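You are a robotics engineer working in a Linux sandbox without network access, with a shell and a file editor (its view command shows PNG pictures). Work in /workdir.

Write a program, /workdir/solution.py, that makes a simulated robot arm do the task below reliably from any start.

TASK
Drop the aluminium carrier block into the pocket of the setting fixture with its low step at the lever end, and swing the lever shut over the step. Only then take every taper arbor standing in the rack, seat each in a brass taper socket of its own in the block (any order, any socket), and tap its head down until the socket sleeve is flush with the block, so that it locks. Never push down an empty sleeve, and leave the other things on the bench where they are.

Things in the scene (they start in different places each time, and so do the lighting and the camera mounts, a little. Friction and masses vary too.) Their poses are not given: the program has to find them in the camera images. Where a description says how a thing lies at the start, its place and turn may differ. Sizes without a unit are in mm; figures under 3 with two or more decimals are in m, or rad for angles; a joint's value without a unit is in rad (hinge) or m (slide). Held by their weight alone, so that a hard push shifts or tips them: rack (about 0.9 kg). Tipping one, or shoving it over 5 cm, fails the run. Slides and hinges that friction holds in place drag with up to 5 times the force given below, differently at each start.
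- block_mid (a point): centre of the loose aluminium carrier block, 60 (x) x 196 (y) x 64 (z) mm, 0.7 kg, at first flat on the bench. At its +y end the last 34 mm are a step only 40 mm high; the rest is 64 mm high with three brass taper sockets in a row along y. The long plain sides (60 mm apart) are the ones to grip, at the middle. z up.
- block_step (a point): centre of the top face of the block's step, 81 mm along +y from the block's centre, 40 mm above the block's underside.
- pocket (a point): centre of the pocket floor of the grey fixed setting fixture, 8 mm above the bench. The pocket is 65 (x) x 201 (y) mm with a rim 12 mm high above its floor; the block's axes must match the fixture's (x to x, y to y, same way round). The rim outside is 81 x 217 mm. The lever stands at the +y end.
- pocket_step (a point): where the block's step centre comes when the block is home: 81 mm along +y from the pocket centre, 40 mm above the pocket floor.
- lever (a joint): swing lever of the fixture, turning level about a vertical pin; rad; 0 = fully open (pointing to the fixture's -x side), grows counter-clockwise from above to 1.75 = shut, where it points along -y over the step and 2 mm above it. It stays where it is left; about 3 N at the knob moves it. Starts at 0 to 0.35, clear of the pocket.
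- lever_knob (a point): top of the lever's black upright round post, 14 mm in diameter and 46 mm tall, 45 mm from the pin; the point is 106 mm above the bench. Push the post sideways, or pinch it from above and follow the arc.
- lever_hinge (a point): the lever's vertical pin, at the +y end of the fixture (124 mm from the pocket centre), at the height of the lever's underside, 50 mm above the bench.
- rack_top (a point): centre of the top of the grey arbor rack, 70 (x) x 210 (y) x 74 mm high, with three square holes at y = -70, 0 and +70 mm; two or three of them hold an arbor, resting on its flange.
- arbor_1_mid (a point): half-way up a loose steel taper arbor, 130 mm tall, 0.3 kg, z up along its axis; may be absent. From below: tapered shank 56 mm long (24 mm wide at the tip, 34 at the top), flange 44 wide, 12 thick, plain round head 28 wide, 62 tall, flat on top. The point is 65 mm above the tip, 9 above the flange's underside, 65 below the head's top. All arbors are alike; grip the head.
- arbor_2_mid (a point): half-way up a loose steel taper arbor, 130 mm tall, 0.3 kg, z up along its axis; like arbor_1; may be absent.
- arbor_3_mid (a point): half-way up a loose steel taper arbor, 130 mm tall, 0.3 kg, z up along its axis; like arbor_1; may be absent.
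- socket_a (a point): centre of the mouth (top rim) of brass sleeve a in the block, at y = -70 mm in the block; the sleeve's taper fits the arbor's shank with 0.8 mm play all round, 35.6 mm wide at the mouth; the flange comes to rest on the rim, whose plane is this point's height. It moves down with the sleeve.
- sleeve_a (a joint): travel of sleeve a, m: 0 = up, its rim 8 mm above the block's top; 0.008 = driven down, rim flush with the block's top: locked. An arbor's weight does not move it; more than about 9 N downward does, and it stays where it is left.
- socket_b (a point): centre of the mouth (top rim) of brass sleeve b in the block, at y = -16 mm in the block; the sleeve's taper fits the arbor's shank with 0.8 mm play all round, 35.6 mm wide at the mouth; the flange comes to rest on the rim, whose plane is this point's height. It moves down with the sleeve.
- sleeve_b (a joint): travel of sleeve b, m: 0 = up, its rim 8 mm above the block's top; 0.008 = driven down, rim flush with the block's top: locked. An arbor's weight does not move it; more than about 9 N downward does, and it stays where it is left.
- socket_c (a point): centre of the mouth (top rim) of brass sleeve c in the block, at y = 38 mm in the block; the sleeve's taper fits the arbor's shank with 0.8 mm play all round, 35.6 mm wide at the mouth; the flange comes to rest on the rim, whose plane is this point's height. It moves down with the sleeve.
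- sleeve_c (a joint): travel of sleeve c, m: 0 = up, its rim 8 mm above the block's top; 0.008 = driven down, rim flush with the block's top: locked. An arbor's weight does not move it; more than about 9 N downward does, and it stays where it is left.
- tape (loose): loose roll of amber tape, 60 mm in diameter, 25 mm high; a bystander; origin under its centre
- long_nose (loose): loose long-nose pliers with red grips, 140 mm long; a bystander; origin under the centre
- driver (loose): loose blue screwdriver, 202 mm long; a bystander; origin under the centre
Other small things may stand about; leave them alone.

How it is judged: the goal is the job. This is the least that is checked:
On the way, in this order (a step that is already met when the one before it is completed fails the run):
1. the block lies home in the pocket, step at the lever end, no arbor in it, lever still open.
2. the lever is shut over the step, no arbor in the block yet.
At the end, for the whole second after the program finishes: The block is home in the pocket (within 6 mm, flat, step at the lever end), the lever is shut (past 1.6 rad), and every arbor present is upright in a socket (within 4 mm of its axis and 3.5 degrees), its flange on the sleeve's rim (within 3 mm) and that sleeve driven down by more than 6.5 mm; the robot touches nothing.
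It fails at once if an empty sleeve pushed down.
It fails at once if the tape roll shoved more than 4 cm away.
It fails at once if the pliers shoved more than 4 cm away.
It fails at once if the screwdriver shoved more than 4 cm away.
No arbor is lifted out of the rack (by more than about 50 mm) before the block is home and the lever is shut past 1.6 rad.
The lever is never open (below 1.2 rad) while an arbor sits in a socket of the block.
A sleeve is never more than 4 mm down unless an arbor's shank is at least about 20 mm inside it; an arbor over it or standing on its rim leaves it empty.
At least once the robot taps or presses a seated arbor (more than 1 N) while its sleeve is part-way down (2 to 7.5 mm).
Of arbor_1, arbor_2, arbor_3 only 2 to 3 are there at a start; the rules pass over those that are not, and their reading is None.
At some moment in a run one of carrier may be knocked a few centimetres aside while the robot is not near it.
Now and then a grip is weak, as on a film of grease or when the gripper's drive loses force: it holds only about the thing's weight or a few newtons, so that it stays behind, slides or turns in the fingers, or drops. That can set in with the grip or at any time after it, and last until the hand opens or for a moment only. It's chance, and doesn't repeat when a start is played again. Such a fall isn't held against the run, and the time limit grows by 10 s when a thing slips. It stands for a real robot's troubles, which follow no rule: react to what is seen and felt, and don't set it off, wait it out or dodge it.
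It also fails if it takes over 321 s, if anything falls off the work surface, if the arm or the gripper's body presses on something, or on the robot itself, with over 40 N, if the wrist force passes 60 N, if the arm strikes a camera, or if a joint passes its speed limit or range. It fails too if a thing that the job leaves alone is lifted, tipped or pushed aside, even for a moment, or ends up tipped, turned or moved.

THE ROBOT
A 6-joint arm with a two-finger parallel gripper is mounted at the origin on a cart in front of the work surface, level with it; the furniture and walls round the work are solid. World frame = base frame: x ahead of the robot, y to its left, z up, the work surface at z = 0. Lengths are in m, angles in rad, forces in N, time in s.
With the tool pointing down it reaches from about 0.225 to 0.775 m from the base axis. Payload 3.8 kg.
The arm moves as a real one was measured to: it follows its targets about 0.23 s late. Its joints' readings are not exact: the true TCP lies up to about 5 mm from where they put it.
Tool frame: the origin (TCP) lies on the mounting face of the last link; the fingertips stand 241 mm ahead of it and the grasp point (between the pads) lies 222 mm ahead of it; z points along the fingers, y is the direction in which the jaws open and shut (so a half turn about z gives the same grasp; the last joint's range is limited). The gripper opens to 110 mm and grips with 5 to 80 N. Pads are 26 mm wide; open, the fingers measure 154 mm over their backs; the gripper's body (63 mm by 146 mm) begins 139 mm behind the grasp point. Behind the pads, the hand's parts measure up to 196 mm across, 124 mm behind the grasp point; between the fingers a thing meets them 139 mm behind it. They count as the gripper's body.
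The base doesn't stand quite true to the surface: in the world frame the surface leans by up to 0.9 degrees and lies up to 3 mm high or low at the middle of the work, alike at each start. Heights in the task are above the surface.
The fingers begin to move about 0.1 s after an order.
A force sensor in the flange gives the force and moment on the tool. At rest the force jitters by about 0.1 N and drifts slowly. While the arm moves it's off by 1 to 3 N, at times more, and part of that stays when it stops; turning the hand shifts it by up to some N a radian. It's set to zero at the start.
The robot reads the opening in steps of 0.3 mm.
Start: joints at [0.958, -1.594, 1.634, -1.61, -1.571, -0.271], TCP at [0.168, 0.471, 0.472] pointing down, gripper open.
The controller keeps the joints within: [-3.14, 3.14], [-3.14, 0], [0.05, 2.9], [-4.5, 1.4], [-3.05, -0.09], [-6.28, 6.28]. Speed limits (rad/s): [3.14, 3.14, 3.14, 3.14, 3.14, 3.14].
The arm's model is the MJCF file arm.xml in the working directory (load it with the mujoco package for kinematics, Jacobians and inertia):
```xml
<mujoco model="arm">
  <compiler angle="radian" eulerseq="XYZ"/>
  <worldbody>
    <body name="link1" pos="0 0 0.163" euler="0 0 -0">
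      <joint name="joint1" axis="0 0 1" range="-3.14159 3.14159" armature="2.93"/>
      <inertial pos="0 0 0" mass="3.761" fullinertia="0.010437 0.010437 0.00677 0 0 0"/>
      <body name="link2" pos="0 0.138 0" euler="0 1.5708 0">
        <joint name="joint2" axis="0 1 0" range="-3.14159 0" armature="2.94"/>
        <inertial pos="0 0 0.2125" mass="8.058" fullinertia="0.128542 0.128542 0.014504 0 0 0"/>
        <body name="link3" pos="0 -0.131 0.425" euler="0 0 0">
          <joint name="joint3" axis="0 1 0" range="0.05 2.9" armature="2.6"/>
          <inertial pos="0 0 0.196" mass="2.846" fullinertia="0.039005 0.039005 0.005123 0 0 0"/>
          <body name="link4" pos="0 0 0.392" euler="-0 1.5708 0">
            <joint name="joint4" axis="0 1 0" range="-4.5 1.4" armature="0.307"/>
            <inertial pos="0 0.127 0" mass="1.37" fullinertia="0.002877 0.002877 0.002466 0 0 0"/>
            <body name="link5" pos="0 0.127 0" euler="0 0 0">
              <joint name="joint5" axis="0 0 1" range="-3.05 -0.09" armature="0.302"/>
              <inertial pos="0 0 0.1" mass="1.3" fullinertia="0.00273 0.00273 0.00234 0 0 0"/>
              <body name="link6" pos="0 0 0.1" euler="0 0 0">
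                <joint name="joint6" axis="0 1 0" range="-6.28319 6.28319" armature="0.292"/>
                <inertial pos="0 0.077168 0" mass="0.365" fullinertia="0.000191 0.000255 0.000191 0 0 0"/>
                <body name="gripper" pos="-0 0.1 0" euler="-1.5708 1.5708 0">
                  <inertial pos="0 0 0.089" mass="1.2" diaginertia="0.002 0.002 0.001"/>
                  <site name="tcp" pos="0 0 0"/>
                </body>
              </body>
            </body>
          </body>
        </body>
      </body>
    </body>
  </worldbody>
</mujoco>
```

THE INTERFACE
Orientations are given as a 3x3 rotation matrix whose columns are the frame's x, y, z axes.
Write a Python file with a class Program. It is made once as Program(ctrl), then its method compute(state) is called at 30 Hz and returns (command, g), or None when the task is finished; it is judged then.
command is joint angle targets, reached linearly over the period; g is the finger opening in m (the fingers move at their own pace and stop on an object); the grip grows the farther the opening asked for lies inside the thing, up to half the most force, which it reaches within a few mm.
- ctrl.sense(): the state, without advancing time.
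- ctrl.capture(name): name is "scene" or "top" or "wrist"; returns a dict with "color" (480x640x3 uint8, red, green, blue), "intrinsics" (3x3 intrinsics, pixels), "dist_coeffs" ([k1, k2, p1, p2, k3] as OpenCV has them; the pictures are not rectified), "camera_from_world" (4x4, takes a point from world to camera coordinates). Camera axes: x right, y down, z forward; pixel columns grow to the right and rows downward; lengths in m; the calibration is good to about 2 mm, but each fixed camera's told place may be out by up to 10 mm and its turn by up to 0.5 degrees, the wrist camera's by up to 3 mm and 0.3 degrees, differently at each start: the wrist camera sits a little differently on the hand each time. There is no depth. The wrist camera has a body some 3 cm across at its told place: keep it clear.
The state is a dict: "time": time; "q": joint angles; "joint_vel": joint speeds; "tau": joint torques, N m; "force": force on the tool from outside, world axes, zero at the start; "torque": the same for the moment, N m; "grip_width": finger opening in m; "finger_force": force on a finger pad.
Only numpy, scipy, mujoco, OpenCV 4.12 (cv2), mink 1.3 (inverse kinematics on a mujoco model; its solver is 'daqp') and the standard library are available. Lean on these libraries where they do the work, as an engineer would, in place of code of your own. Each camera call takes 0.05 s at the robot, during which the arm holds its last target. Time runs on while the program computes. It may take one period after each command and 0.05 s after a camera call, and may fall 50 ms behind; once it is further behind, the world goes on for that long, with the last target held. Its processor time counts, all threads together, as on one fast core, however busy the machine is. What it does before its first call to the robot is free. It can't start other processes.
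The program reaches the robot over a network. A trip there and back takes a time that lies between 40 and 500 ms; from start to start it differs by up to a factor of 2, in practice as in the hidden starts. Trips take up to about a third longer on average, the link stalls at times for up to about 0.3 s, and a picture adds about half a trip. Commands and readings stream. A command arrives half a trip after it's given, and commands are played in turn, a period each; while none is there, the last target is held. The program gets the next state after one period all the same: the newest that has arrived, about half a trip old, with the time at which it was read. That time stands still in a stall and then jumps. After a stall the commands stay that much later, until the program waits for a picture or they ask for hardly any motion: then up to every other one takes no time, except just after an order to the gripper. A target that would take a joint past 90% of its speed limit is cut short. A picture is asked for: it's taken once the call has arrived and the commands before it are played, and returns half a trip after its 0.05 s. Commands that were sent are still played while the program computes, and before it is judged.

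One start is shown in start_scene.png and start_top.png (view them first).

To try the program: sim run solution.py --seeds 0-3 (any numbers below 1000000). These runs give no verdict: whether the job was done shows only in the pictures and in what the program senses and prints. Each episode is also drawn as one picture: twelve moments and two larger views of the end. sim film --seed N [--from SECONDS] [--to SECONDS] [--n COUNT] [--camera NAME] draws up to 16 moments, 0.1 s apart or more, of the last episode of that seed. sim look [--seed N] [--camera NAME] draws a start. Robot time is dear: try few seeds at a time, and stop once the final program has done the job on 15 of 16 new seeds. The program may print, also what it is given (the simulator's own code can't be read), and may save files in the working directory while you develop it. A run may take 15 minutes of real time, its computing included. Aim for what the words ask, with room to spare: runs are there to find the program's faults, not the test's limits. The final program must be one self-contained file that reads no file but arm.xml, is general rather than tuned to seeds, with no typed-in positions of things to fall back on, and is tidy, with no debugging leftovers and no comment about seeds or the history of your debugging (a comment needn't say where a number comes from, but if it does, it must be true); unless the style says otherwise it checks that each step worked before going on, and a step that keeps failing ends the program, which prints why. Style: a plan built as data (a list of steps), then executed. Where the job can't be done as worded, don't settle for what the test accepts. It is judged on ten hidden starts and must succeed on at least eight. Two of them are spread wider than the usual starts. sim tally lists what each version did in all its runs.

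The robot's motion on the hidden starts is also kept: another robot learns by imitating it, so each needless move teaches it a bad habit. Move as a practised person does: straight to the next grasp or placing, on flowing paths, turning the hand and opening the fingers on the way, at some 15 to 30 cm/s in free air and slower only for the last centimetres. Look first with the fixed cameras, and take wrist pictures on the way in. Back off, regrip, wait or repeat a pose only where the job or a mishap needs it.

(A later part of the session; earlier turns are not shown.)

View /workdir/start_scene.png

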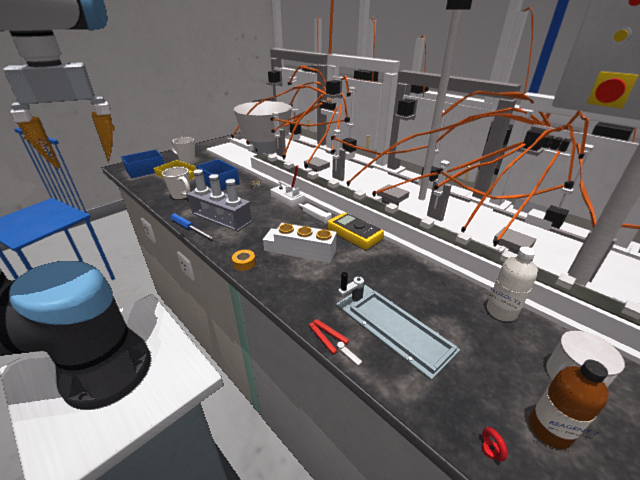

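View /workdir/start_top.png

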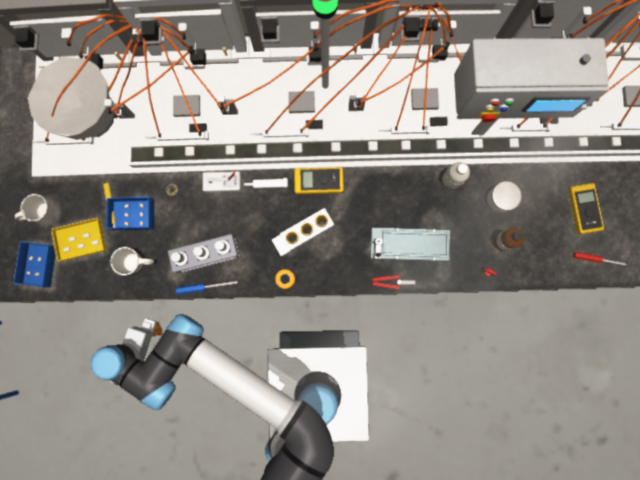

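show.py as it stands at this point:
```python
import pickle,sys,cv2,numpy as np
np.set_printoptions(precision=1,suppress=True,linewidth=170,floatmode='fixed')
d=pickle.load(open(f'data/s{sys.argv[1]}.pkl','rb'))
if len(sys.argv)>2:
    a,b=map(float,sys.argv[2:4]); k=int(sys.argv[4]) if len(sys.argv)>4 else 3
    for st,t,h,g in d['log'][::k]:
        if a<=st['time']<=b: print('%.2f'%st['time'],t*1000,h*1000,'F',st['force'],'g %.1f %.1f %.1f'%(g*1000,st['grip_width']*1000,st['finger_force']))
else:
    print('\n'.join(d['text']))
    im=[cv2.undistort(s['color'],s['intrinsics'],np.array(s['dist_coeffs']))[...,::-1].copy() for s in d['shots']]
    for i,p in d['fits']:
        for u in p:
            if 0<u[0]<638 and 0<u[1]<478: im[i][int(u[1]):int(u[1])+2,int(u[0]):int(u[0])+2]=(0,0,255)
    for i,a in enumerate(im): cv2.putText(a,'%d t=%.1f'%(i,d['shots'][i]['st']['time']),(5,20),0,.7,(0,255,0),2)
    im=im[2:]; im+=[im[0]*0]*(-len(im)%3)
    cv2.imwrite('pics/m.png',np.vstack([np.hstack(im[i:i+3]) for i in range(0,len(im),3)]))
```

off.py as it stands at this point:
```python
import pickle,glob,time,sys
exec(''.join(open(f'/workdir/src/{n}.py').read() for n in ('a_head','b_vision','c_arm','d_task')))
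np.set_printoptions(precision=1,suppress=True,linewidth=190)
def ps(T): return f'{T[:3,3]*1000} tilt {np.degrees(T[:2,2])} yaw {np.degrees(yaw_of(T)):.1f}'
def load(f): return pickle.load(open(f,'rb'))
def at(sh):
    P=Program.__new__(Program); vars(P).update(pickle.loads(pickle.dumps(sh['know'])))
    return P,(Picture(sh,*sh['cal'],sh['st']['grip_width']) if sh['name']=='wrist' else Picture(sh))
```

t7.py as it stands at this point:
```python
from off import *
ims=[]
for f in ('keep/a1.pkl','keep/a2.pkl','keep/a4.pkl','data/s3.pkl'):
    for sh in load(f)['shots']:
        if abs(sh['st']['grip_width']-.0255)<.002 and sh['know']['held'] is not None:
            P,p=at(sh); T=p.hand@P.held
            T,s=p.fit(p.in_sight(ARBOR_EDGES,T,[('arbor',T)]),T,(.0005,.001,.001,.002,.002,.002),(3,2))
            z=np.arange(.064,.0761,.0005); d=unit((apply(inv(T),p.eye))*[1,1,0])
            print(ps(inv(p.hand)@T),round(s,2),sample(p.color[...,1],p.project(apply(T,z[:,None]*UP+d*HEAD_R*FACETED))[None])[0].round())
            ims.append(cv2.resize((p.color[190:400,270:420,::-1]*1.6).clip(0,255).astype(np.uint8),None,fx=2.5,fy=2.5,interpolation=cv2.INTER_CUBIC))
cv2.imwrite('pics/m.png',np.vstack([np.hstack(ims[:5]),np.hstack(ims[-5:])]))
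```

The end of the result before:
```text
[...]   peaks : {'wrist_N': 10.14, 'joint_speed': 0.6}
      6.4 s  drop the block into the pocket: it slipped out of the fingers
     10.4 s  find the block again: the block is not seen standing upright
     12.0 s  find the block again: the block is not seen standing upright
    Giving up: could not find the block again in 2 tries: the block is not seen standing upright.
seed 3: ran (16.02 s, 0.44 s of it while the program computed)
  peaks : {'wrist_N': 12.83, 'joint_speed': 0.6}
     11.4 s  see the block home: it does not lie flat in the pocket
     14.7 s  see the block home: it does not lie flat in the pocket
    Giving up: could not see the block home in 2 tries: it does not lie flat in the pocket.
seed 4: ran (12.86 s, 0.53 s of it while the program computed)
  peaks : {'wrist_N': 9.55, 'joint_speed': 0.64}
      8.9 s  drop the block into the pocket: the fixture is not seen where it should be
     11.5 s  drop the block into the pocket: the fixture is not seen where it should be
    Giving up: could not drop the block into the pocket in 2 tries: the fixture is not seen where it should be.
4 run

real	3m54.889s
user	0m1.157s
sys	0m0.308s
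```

```bash
cd /workdir; for s in 2 3 4; do python show.py $s | grep -v "pic1 " | awk '!/n=2[4-9].* hand .{0,22} 4[0-9]\./' | tail -22; cp pics/m.png pics/k$s.png; echo; done; python -c "
import cv2,numpy as np
cv2.imwrite('pics/m.png',np.vstack([cv2.imread('pics/k2.png')[:480],cv2.imread('pics/k3.png')[:960],cv2.imread('pics/k4.png')[:480]]))"
```

View /workdir/pics/m.png

```text
      lever 0.15 0.63
      lever 0.35 0.88
  0.7 s  survey the bench: done
      fit pic2 n=356 share=0.98 [514.   53.4   0.5] tilt [ 0.5 -0. ] yaw -88.1  | hand [  3.5 -12.2 190.2] tilt [-0.5 -0.1] yaw -89.5
  4.6 s  grasp the block: done
  6.4 s  drop the block into the pocket: it slipped out of the fingers
      fit pic3 n=0 share=0.00 [514.   53.4   0.5] tilt [ 0.5 -0. ] yaw -88.1  | hand [-243.1   84.1  213.3] tilt [-0.  -0.6] yaw -12.3
      fit pic3 n=0 share=0.00 [464.    3.4   0.5] tilt [ 0.5 -0. ] yaw -99.5  | hand [-184.9  124.2  213.3] tilt [-0.  -0.6] yaw -0.9
      fit pic3 n=0 share=0.00 [464.    3.4   0.5] tilt [ 0.5 -0. ] yaw -99.5  | hand [-184.9  124.2  213.3] tilt [-0.  -0.6] yaw -0.9
 10.4 s  find the block again: the block is not seen standing upright
      fit pic5 n=0 share=0.00 [514.   53.4   0.5] tilt [ 0.5 -0. ] yaw -88.1  | hand [ 276.6 -465.7  223.9] tilt [-0.1 -0.5] yaw -21.5
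      fit pic5 n=0 share=0.00 [464.    3.4   0.5] tilt [ 0.5 -0. ] yaw -99.5  | hand [ 340.5 -435.4  224. ] tilt [-0.1 -0.5] yaw -10.1
      fit pic5 n=0 share=0.00 [464.    3.4   0.5] tilt [ 0.5 -0. ] yaw -99.5  | hand [ 340.5 -435.4  224. ] tilt [-0.1 -0.5] yaw -10.1
 12.0 s  find the block again: the block is not seen standing upright
Giving up: could not find the block again in 2 tries: the block is not seen standing upright.

  4.5 s  grasp the block: done
      fit pic3 n=266 share=0.39 [620.1 348.1  90.7] tilt [-0.  -1.3] yaw 0.8  | hand [-1.1 -0.  50.2] tilt [1.4 0.1] yaw -89.9
      fit pic3 n=268 share=0.37 [620.2 348.8  88. ] tilt [ 0.  -2.1] yaw 0.9  | hand [-1.8 -0.1 53. ] tilt [2.1 0.1] yaw -89.9
      fit pic3 n=146 share=0.74 [556.8 319.6  -1.8] tilt [0.1 0.2] yaw 1.2  | hand [ 26.3  63.5 143. ] tilt [-0.2  0. ] yaw -90.2
      fit pic4 n=266 share=0.39 [556.  321.2  26. ] tilt [ 0.3 -1.6] yaw 1.0  | hand [-0.6  0.1 50.4] tilt [1.  0.1] yaw -89.9
      fit pic4 n=272 share=0.40 [555.3 321.2  25.9] tilt [ 0.2 -1.6] yaw 1.0  | hand [-0.6  0.8 50.5] tilt [1.  0.2] yaw -89.9
      fit pic4 n=106 share=0.66 [558.1 317.1  -1.7] tilt [0.1 0.2] yaw 1.1  | hand [ 3.9 -2.1 78.1] tilt [-0.8  0.3] yaw -89.9
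  9.8 s  drop the block into the pocket: done
      fit pic5 n=181 share=0.60 [557.  319.1  -1.7] tilt [0.1 0.2] yaw 1.2  | hand [  39.3 -120.6  149.4] tilt [-0.2  0.2] yaw -142.3
      fit pic5 n=135 share=0.91 [556.8 317.1  11.4] tilt [0.1 0.2] yaw 1.1  | hand [  40.7 -122.   136.3] tilt [-0.2  0.1] yaw -142.2
      lever 0.28 1.20
 11.4 s  see the block home: it does not lie flat in the pocket
      fit pic6 n=176 share=0.88 [556.6 316.8  11.1] tilt [0.2 0.1] yaw 1.0  | hand [  39.9 -125.   202.1] tilt [-0.3 -0. ] yaw -143.2
 12.3 s  find the block again: done
      fit pic7 n=356 share=0.92 [558.2 316.5   9.9] tilt [0.1 0.2] yaw 1.1  | hand [  4.9  -3.3 181.3] tilt [-0.1 -0.1] yaw -92.2
 13.5 s  grasp the block: done
 13.5 s  drop the block into the pocket: done
      fit pic8 n=186 share=0.75 [557.2 318.8  -1.6] tilt [0.1 0.2] yaw 1.2  | hand [  44.7 -114.1  151.3] tilt [-0.2  0.1] yaw -138.1
      fit pic8 n=119 share=0.87 [557.  317.2  11.6] tilt [0.1 0.1] yaw 1.2  | hand [  45.9 -115.1  138.1] tilt [-0.1  0.1] yaw -138.1
      lever 0.28 1.20
 14.7 s  see the block home: it does not lie flat in the pocket
Giving up: could not see the block home in 2 tries: it does not lie flat in the pocket.

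      fit pic3 n=107 share=0.79 [ 543.6 -306.2    4.6] tilt [ 0.4 -0. ] yaw -11.5  | hand [ 49.2  48.6 162.6] tilt [-0.1 -0.3] yaw -91.6
      fit pic4 n=254 share=0.89 [ 543.1 -305.8   40.9] tilt [0.6 0.1] yaw -11.5  | hand [ 1.1  0.1 39.6] tilt [-1.2  0.1] yaw -90.0
      fit pic4 n=260 share=0.88 [ 543.1 -305.8   40.9] tilt [0.6 0.1] yaw -11.5  | hand [ 1.1  0.1 39.7] tilt [-1.2  0.1] yaw -90.0
      fit pic4 n=262 share=0.89 [ 543.1 -305.8   40.9] tilt [0.6 0.1] yaw -11.5  | hand [ 1.1  0.  39.7] tilt [-1.2  0.1] yaw -90.0
      fit pic4 n=266 share=0.88 [ 543.1 -305.8   40.8] tilt [0.6 0.1] yaw -11.5  | hand [ 1.1  0.  39.7] tilt [-1.2  0.1] yaw -90.0
      fit pic4 n=80 share=0.49 [ 542.6 -307.8    4.6] tilt [ 0.4 -0. ] yaw -11.4  | hand [ 3.8 -0.3 75.9] tilt [-1.   0.2] yaw -90.1
  8.9 s  drop the block into the pocket: the fixture is not seen where it should be
  8.9 s  find the block again: done
  8.9 s  grasp the block: done
      fit pic5 n=254 share=0.93 [ 612.  -288.1  131.5] tilt [0.2 0.8] yaw -11.5  | hand [ 0.8  0.  39.6] tilt [-1.   0.1] yaw -90.0
      fit pic5 n=258 share=0.93 [ 612.  -288.1  131.5] tilt [0.2 0.8] yaw -11.5  | hand [ 0.8  0.  39.6] tilt [-0.9  0.1] yaw -90.0
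      fit pic5 n=263 share=0.92 [ 612.  -288.1  131.5] tilt [0.2 0.8] yaw -11.5  | hand [ 0.8  0.  39.6] tilt [-0.9  0.1] yaw -90.0
      fit pic5 n=266 share=0.92 [ 612.  -288.1  131.5] tilt [0.2 0.8] yaw -11.5  | hand [ 0.8  0.  39.6] tilt [-0.9  0.1] yaw -90.0
      fit pic5 n=272 share=0.42 [ 611.5 -285.3  119.7] tilt [-0.4 -2. ] yaw -11.6  | hand [-1.9  1.1 51.3] tilt [1.9 0.1] yaw -89.9
      fit pic5 n=127 share=0.77 [ 543.8 -306.5    4.5] tilt [0.5 0.2] yaw -11.2  | hand [ 32.7  62.9 166.6] tilt [-0.4 -0.3] yaw -90.3
      fit pic6 n=254 share=0.88 [ 543.4 -306.2   42.3] tilt [0.7 0.3] yaw -11.2  | hand [ 1.1  0.1 39.7] tilt [-1.2  0.1] yaw -90.0
      fit pic6 n=260 share=0.88 [ 543.4 -306.2   42.2] tilt [0.6 0.3] yaw -11.3  | hand [ 1.1  0.1 39.7] tilt [-1.2  0.1] yaw -90.0
      fit pic6 n=262 share=0.88 [ 543.4 -306.2   42.2] tilt [0.6 0.2] yaw -11.2  | hand [ 1.1  0.1 39.7] tilt [-1.2  0.1] yaw -90.0
      fit pic6 n=266 share=0.87 [ 543.4 -306.2   42.2] tilt [0.6 0.3] yaw -11.2  | hand [ 1.1  0.1 39.7] tilt [-1.2  0.1] yaw -90.0
      fit pic6 n=79 share=0.48 [ 542.7 -308.1    4.5] tilt [0.5 0.2] yaw -11.2  | hand [ 3.6 -0.  77.4] tilt [-1.   0.2] yaw -90.1
 11.5 s  drop the block into the pocket: the fixture is not seen where it should be
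Giving up: could not drop the block into the pocket in 2 tries: the fixture is not seen where it should be.
```

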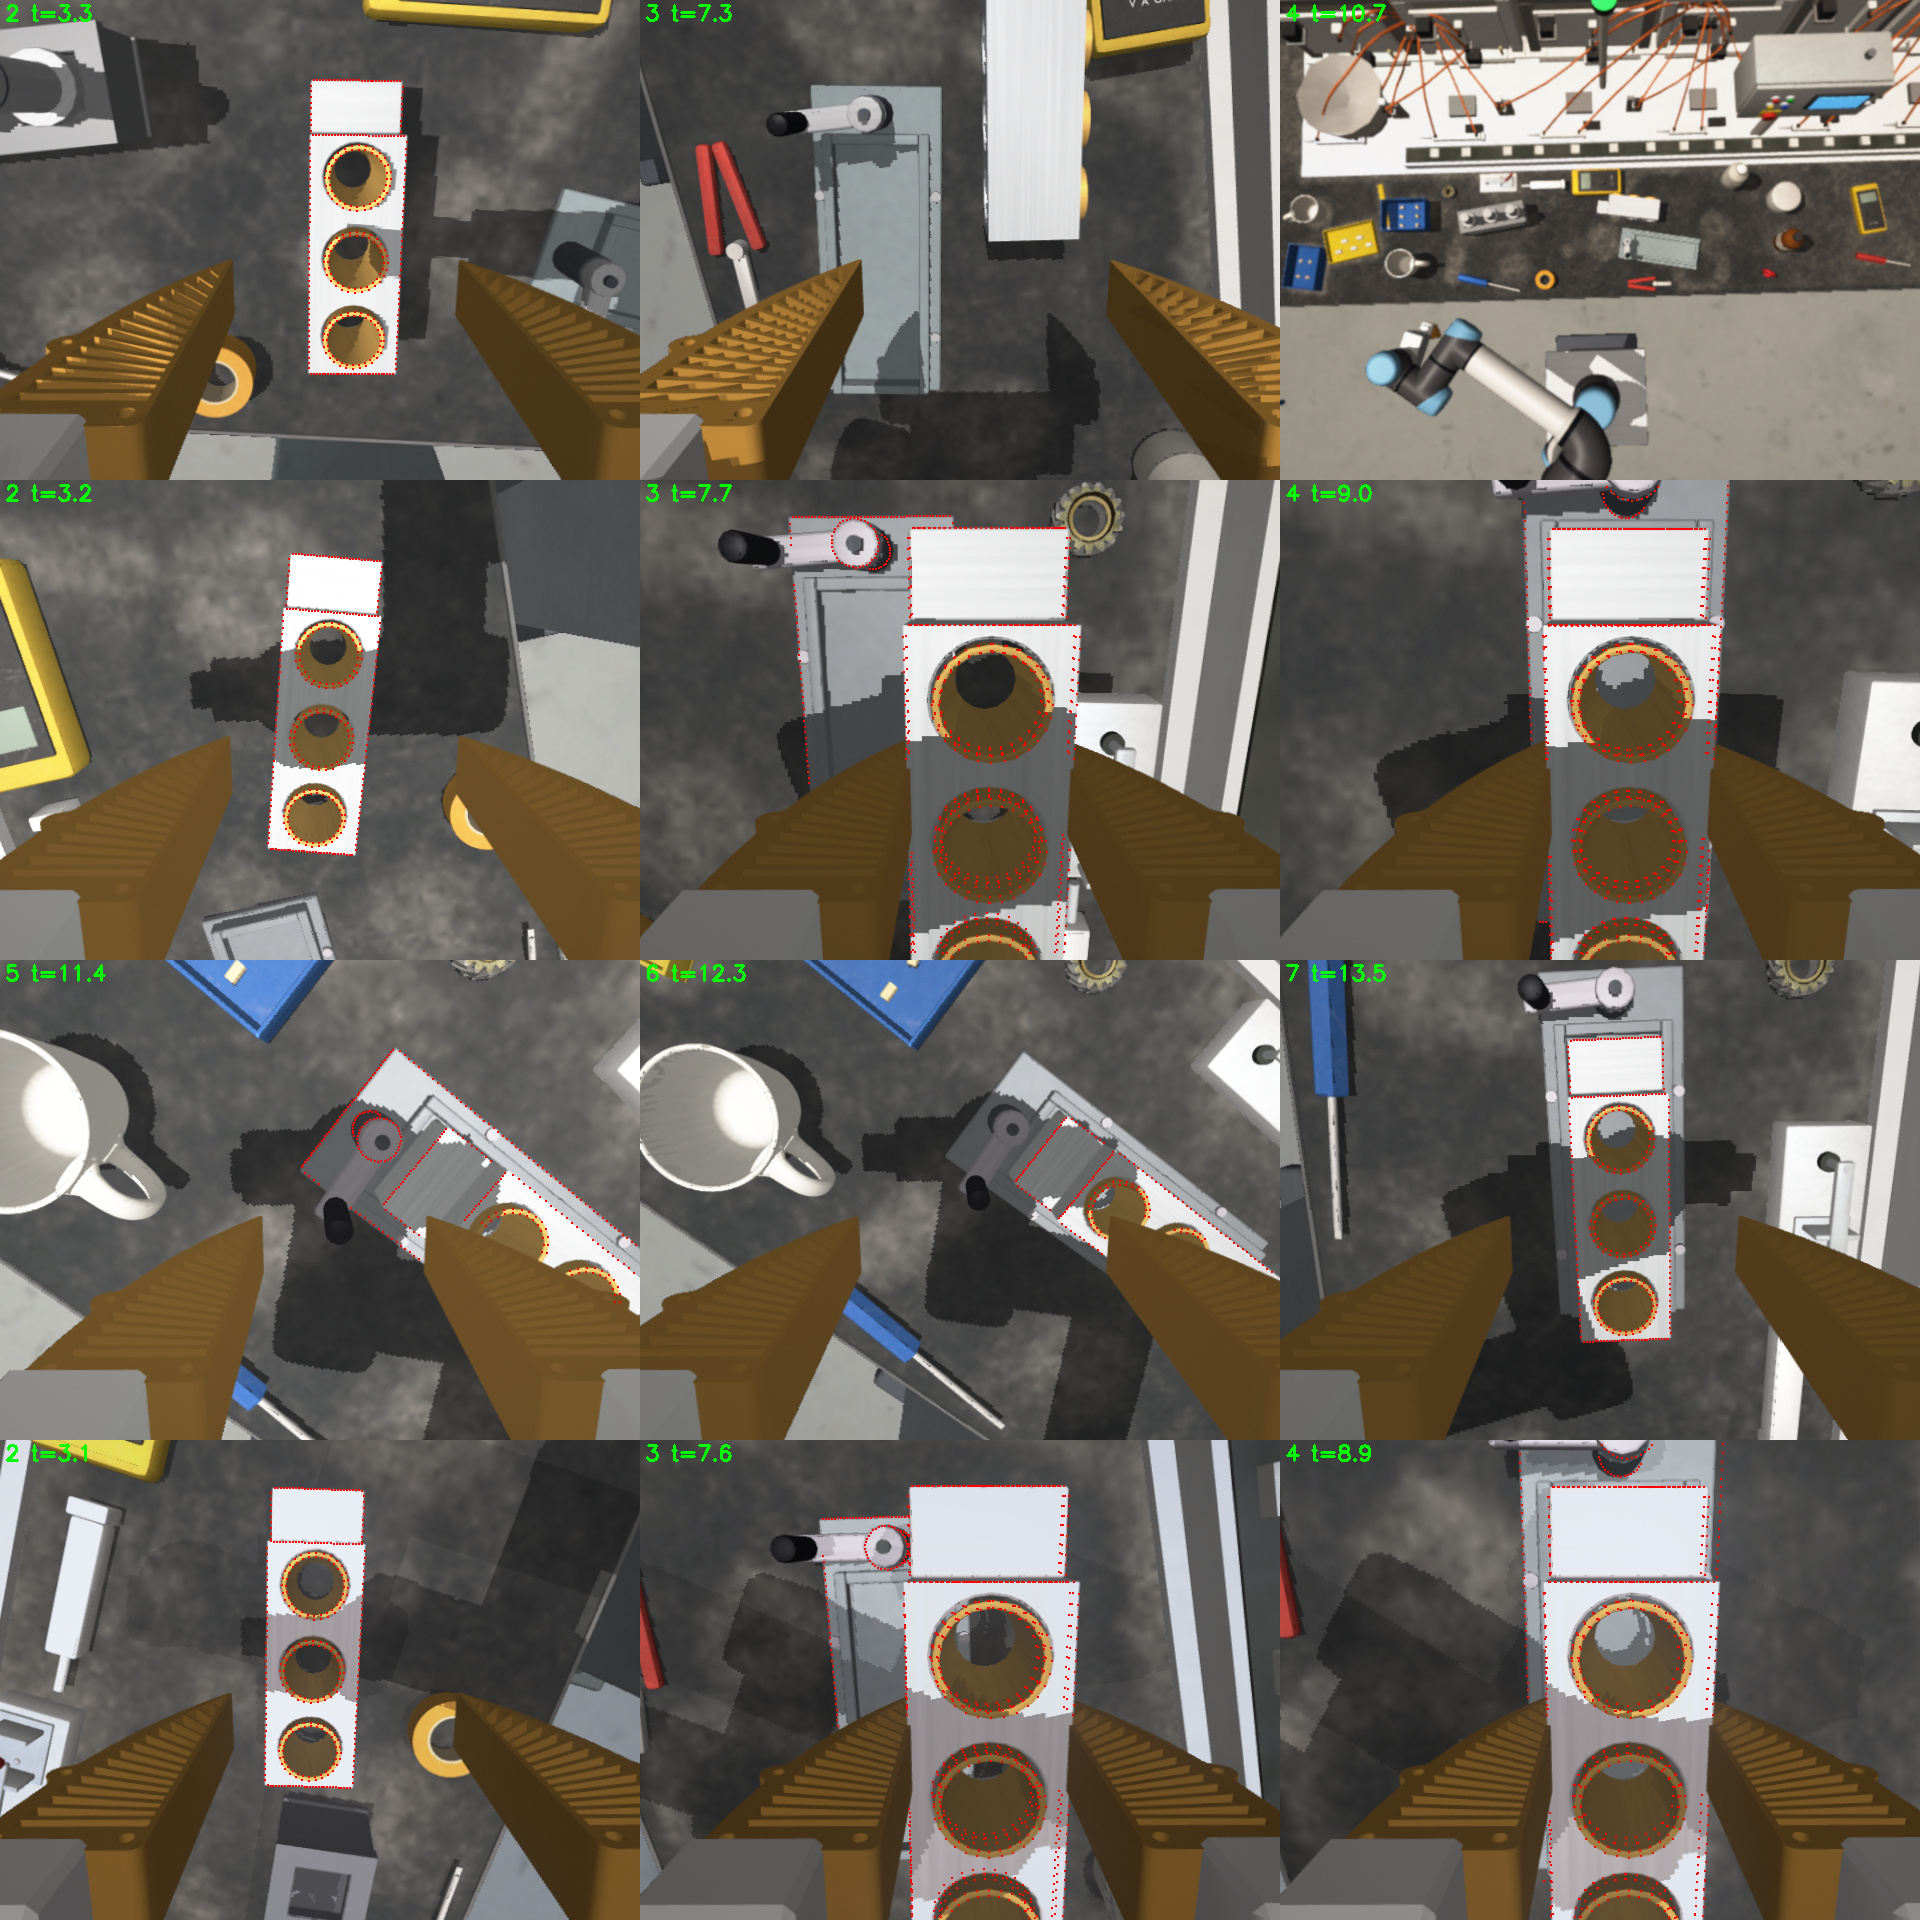

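```bash
cd /workdir; cat > t9.py <<'E'
from off import *
D=[]
for f in ['keep/a1.pkl','keep/a2.pkl','keep/a4.pkl']+glob.glob('keep/s[134]_*'):
    for sh in load(f)['shots']:
        if sh['name']=='wrist' and abs(sh['st']['grip_width']-.072)<.001:
            P,p=at(sh); T=P.fixture
            for i in range(2): P.fixture=T; T,s=p.fit(p.in_sight(PLATE_EDGES,T,P.things()),T,STANDING)
            P.read_lever(p); B=P.refine(p,'block',P.block,.006)
            print(f,ps(T),round(s,2),'block rel',(inv(T)@B)[:3,3]*1000); D.append((P,p,T)); break
for name,c,zs,rs in (('hub',0,np.arange(.06,.0721,.002),np.arange(.0115,.0131,.00025)),('post',-1,[.008],np.arange(.0095,.0121,.00025))):
  for z in zs:
    print(name,z,np.array([np.mean([p.fit(p.in_sight(circle((0,HINGE_Y,z),r,c,80),T,P.things() if c else []),T,[1e-4]*2+[1e-6]*4,(3,))[1] for P,p,T in D]) for r in rs])*100)
E
python t9.py; python show.py 1 | grep -v "pic1 " | sed -n '/slipped/,/tap arbor 1/p' | cut -c1-150
```

View /workdir/pics/m.png

```text
keep/a1.pkl [532.7 238.2   0.2] tilt [ 0.  -0.1] yaw 10.6 0.95 block rel [-0.8 -2.6 10.5]
keep/a2.pkl [ 467.6 -237.9   -2.9] tilt [0.3 0.1] yaw -11.2 1.0 block rel [-0.2 -2.1 10.3]
keep/a4.pkl [ 540.9 -305.4   -5. ] tilt [ 0.1 -0.1] yaw -11.2 1.0 block rel [ 0.1 -1.7 10.8]
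keep/s1_18862.pkl [532.7 238.2   0.2] tilt [ 0.  -0.1] yaw 10.6 0.96 block rel [-0.8 -2.6 10.5]
keep/s3_19305.pkl [556.7 319.5   1.6] tilt [0.1 0.1] yaw 1.3 0.82 block rel [-0.  -2.5  9.8]
keep/s3_18862.pkl [556.8 318.6   3.4] tilt [-0.  -0.2] yaw 1.3 0.93 block rel [1.  1.2 7.9]
keep/s4_18862.pkl [ 540.9 -305.4   -4.9] tilt [ 0.1 -0.1] yaw -11.2 1.0 block rel [ 0.2 -1.8 10.8]
keep/s1_19305.pkl [532.7 238.1   0.5] tilt [-0.   0.2] yaw 10.6 0.97 block rel [-0.6 -2.8 10.6]
hub 0.06 [39.7 42.3 42.2 46.4 42.3 40.8 43.1]
hub 0.062 [47.2 53.  54.7 48.8 43.  38.1 35.3]
hub 0.064 [62.3 63.6 59.5 49.1 36.4 29.4 24.8]
hub 0.066 [73.8 67.8 52.7 40.  26.9 22.2 23.8]
hub 0.068 [71.4 61.1 47.3 33.1 25.3 23.4 24.2]
hub 0.07 [60.  51.2 43.9 37.2 27.7 26.4 25.2]
hub 0.07200000000000001 [50.3 44.5 42.7 39.5 31.2 27.2 24.7]
post 0.008 [ 0.   0.   0.   0.   0.   5.3  6.3 12.5 24.  49.2 77. ]
 22.1 s  seat arbor 1: it slipped out of the fingers
      fit pic10 n=346 share=0.92 [533.  237.1   9.9] tilt [ 0.2 -0.2] yaw 10.6  | hand [ -3.2   0.3 216. ] tilt [ 0.2 -0.2] yaw -90.4
 24.9 s  find the arbor again: done
      fit pic12 n=208 share=0.68 [573.7  67.4  20.9] tilt [-15.   55.3] yaw -164.9  | hand [ 23.2  -6.7 130.3] tilt [-57.2  -2.3] yaw 92.3
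      fit pic12 n=210 share=0.56 [575.9  60.5  19.8] tilt [-15.2  55.2] yaw -164.6  | hand [ 30.4  -6.6 131.4] tilt [-57.2  -2.1] yaw 92.1
      fit pic12 n=208 share=0.69 [573.8  67.4  20.9] tilt [-15.   55.3] yaw -164.8  | hand [ 23.2  -6.7 130.3] tilt [-57.2  -2.3] yaw 92.3
      fit pic12 n=206 share=0.26 [583.3  52.5  22.2] tilt [-22.2  52.8] yaw -157.2  | hand [ 40.3 -11.3 129. ] tilt [-57.    5.3] yaw 84.7
      fit pic12 n=206 share=0.24 [567.4  63.9  19.5] tilt [-25.6  51.2] yaw -153.4  | hand [ 24.6   0.4 131.7] tilt [-56.6   9.1] yaw 80.9
      fit pic12 n=210 share=0.37 [567.1  82.9  21.9] tilt [ 10.5 -56.3] yaw 10.6  | hand [  6.4  -4.9 129.2] tilt [56.9  6.9] yaw -83.1
      fit pic12 n=210 share=0.31 [573.1  69.8  21.2] tilt [ 14.4 -55.4] yaw 14.6  | hand [ 20.7  -6.8 129.9] tilt [57.2  2.9] yaw -87.1
      fit pic12 n=208 share=0.30 [573.2  69.9  21.2] tilt [ 15.  -55.3] yaw 15.2  | hand [ 20.6  -6.9 129.9] tilt [57.3  2.3] yaw -87.7
      fit pic12 n=206 share=0.31 [563.6  84.7  21.4] tilt [ 20.7 -53.4] yaw 21.2  | hand [  3.6  -2.2 129.8] tilt [57.2 -3.7] yaw -93.7
      fit pic12 n=206 share=0.26 [561.1  84.9  22.6] tilt [ 22.8 -52.6] yaw 23.4  | hand [  2.7   0.2 128.6] tilt [57.  -5.9] yaw -95.9
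 31.6 s  grasp arbor 1: done
      fit pic13 n=159 share=0.47 [538.4 280.9 140.6] tilt [0.8 1.1] yaw 151.6  | hand [-44.9   0.4  37. ] tilt [54.3 -0. ] yaw -90.0
      fit pic13 n=161 share=0.46 [538.5 281.  140.5] tilt [0.9 1.1] yaw 151.6  | hand [-44.9   0.4  37.2] tilt [54.4 -0. ] yaw -90.0
      fit pic13 n=162 share=0.46 [540.7 285.  138.8] tilt [1.7 2.7] yaw 151.6  | hand [-45.    0.5  42.1] tilt [54.9  0. ] yaw -90.0
      fit pic13 n=158 share=0.47 [531.9 269.1 147.4] tilt [1.4 2.1] yaw 151.6  | hand [-43.1   0.3  22. ] tilt [54.7 -0. ] yaw -90.0
      fit pic13 n=158 share=0.46 [532.1 269.4 147.2] tilt [1.4 2.2] yaw 151.6  | hand [-43.1   0.3  22.5] tilt [54.7 -0. ] yaw -90.0
      fit pic13 n=159 share=0.50 [529.1 264.4 145.8] tilt [0.6 0.5] yaw 151.6  | hand [-46.4   0.1  17.5] tilt [54.1 -0. ] yaw -90.0
      fit pic13 n=156 share=0.89 [530.1 266.2 146.4] tilt [-2.7 -5.3] yaw 151.6  | hand [-45.2   0.1  19.2] tilt [51.6 -0.1] yaw -90.1
      fit pic13 n=159 share=0.67 [530.6 267.  146.5] tilt [-1.8 -3.8] yaw 151.6  | hand [-44.8   0.1  20.1] tilt [52.3 -0.1] yaw -90.1
      fit pic13 n=159 share=0.79 [530.4 266.8 146.3] tilt [-2.3 -4.6] yaw 151.6  | hand [-45.    0.1  19.9] tilt [51.9 -0. ] yaw -90.1
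      fit pic13 n=159 share=0.47 [538.4 280.9 140.6] tilt [0.9 1.1] yaw 151.6  | hand [-44.9   0.4  37.1] tilt [54.4 -0. ] yaw -90.0
      fit pic13 n=157 share=0.46 [532.1 269.4 147.2] tilt [1.4 2.2] yaw 151.6  | hand [-43.1   0.3  22.5] tilt [54.7 -0. ] yaw -90.0
      fit pic13 n=161 share=0.48 [538.2 280.5 140.7] tilt [0.5 0.4] yaw 151.6  | hand [-45.    0.4  36.6] tilt [54.1 -0. ] yaw -90.0
 37.4 s  seat arbor 1: done
 39.8 s  tap arbor 1 down: done
```

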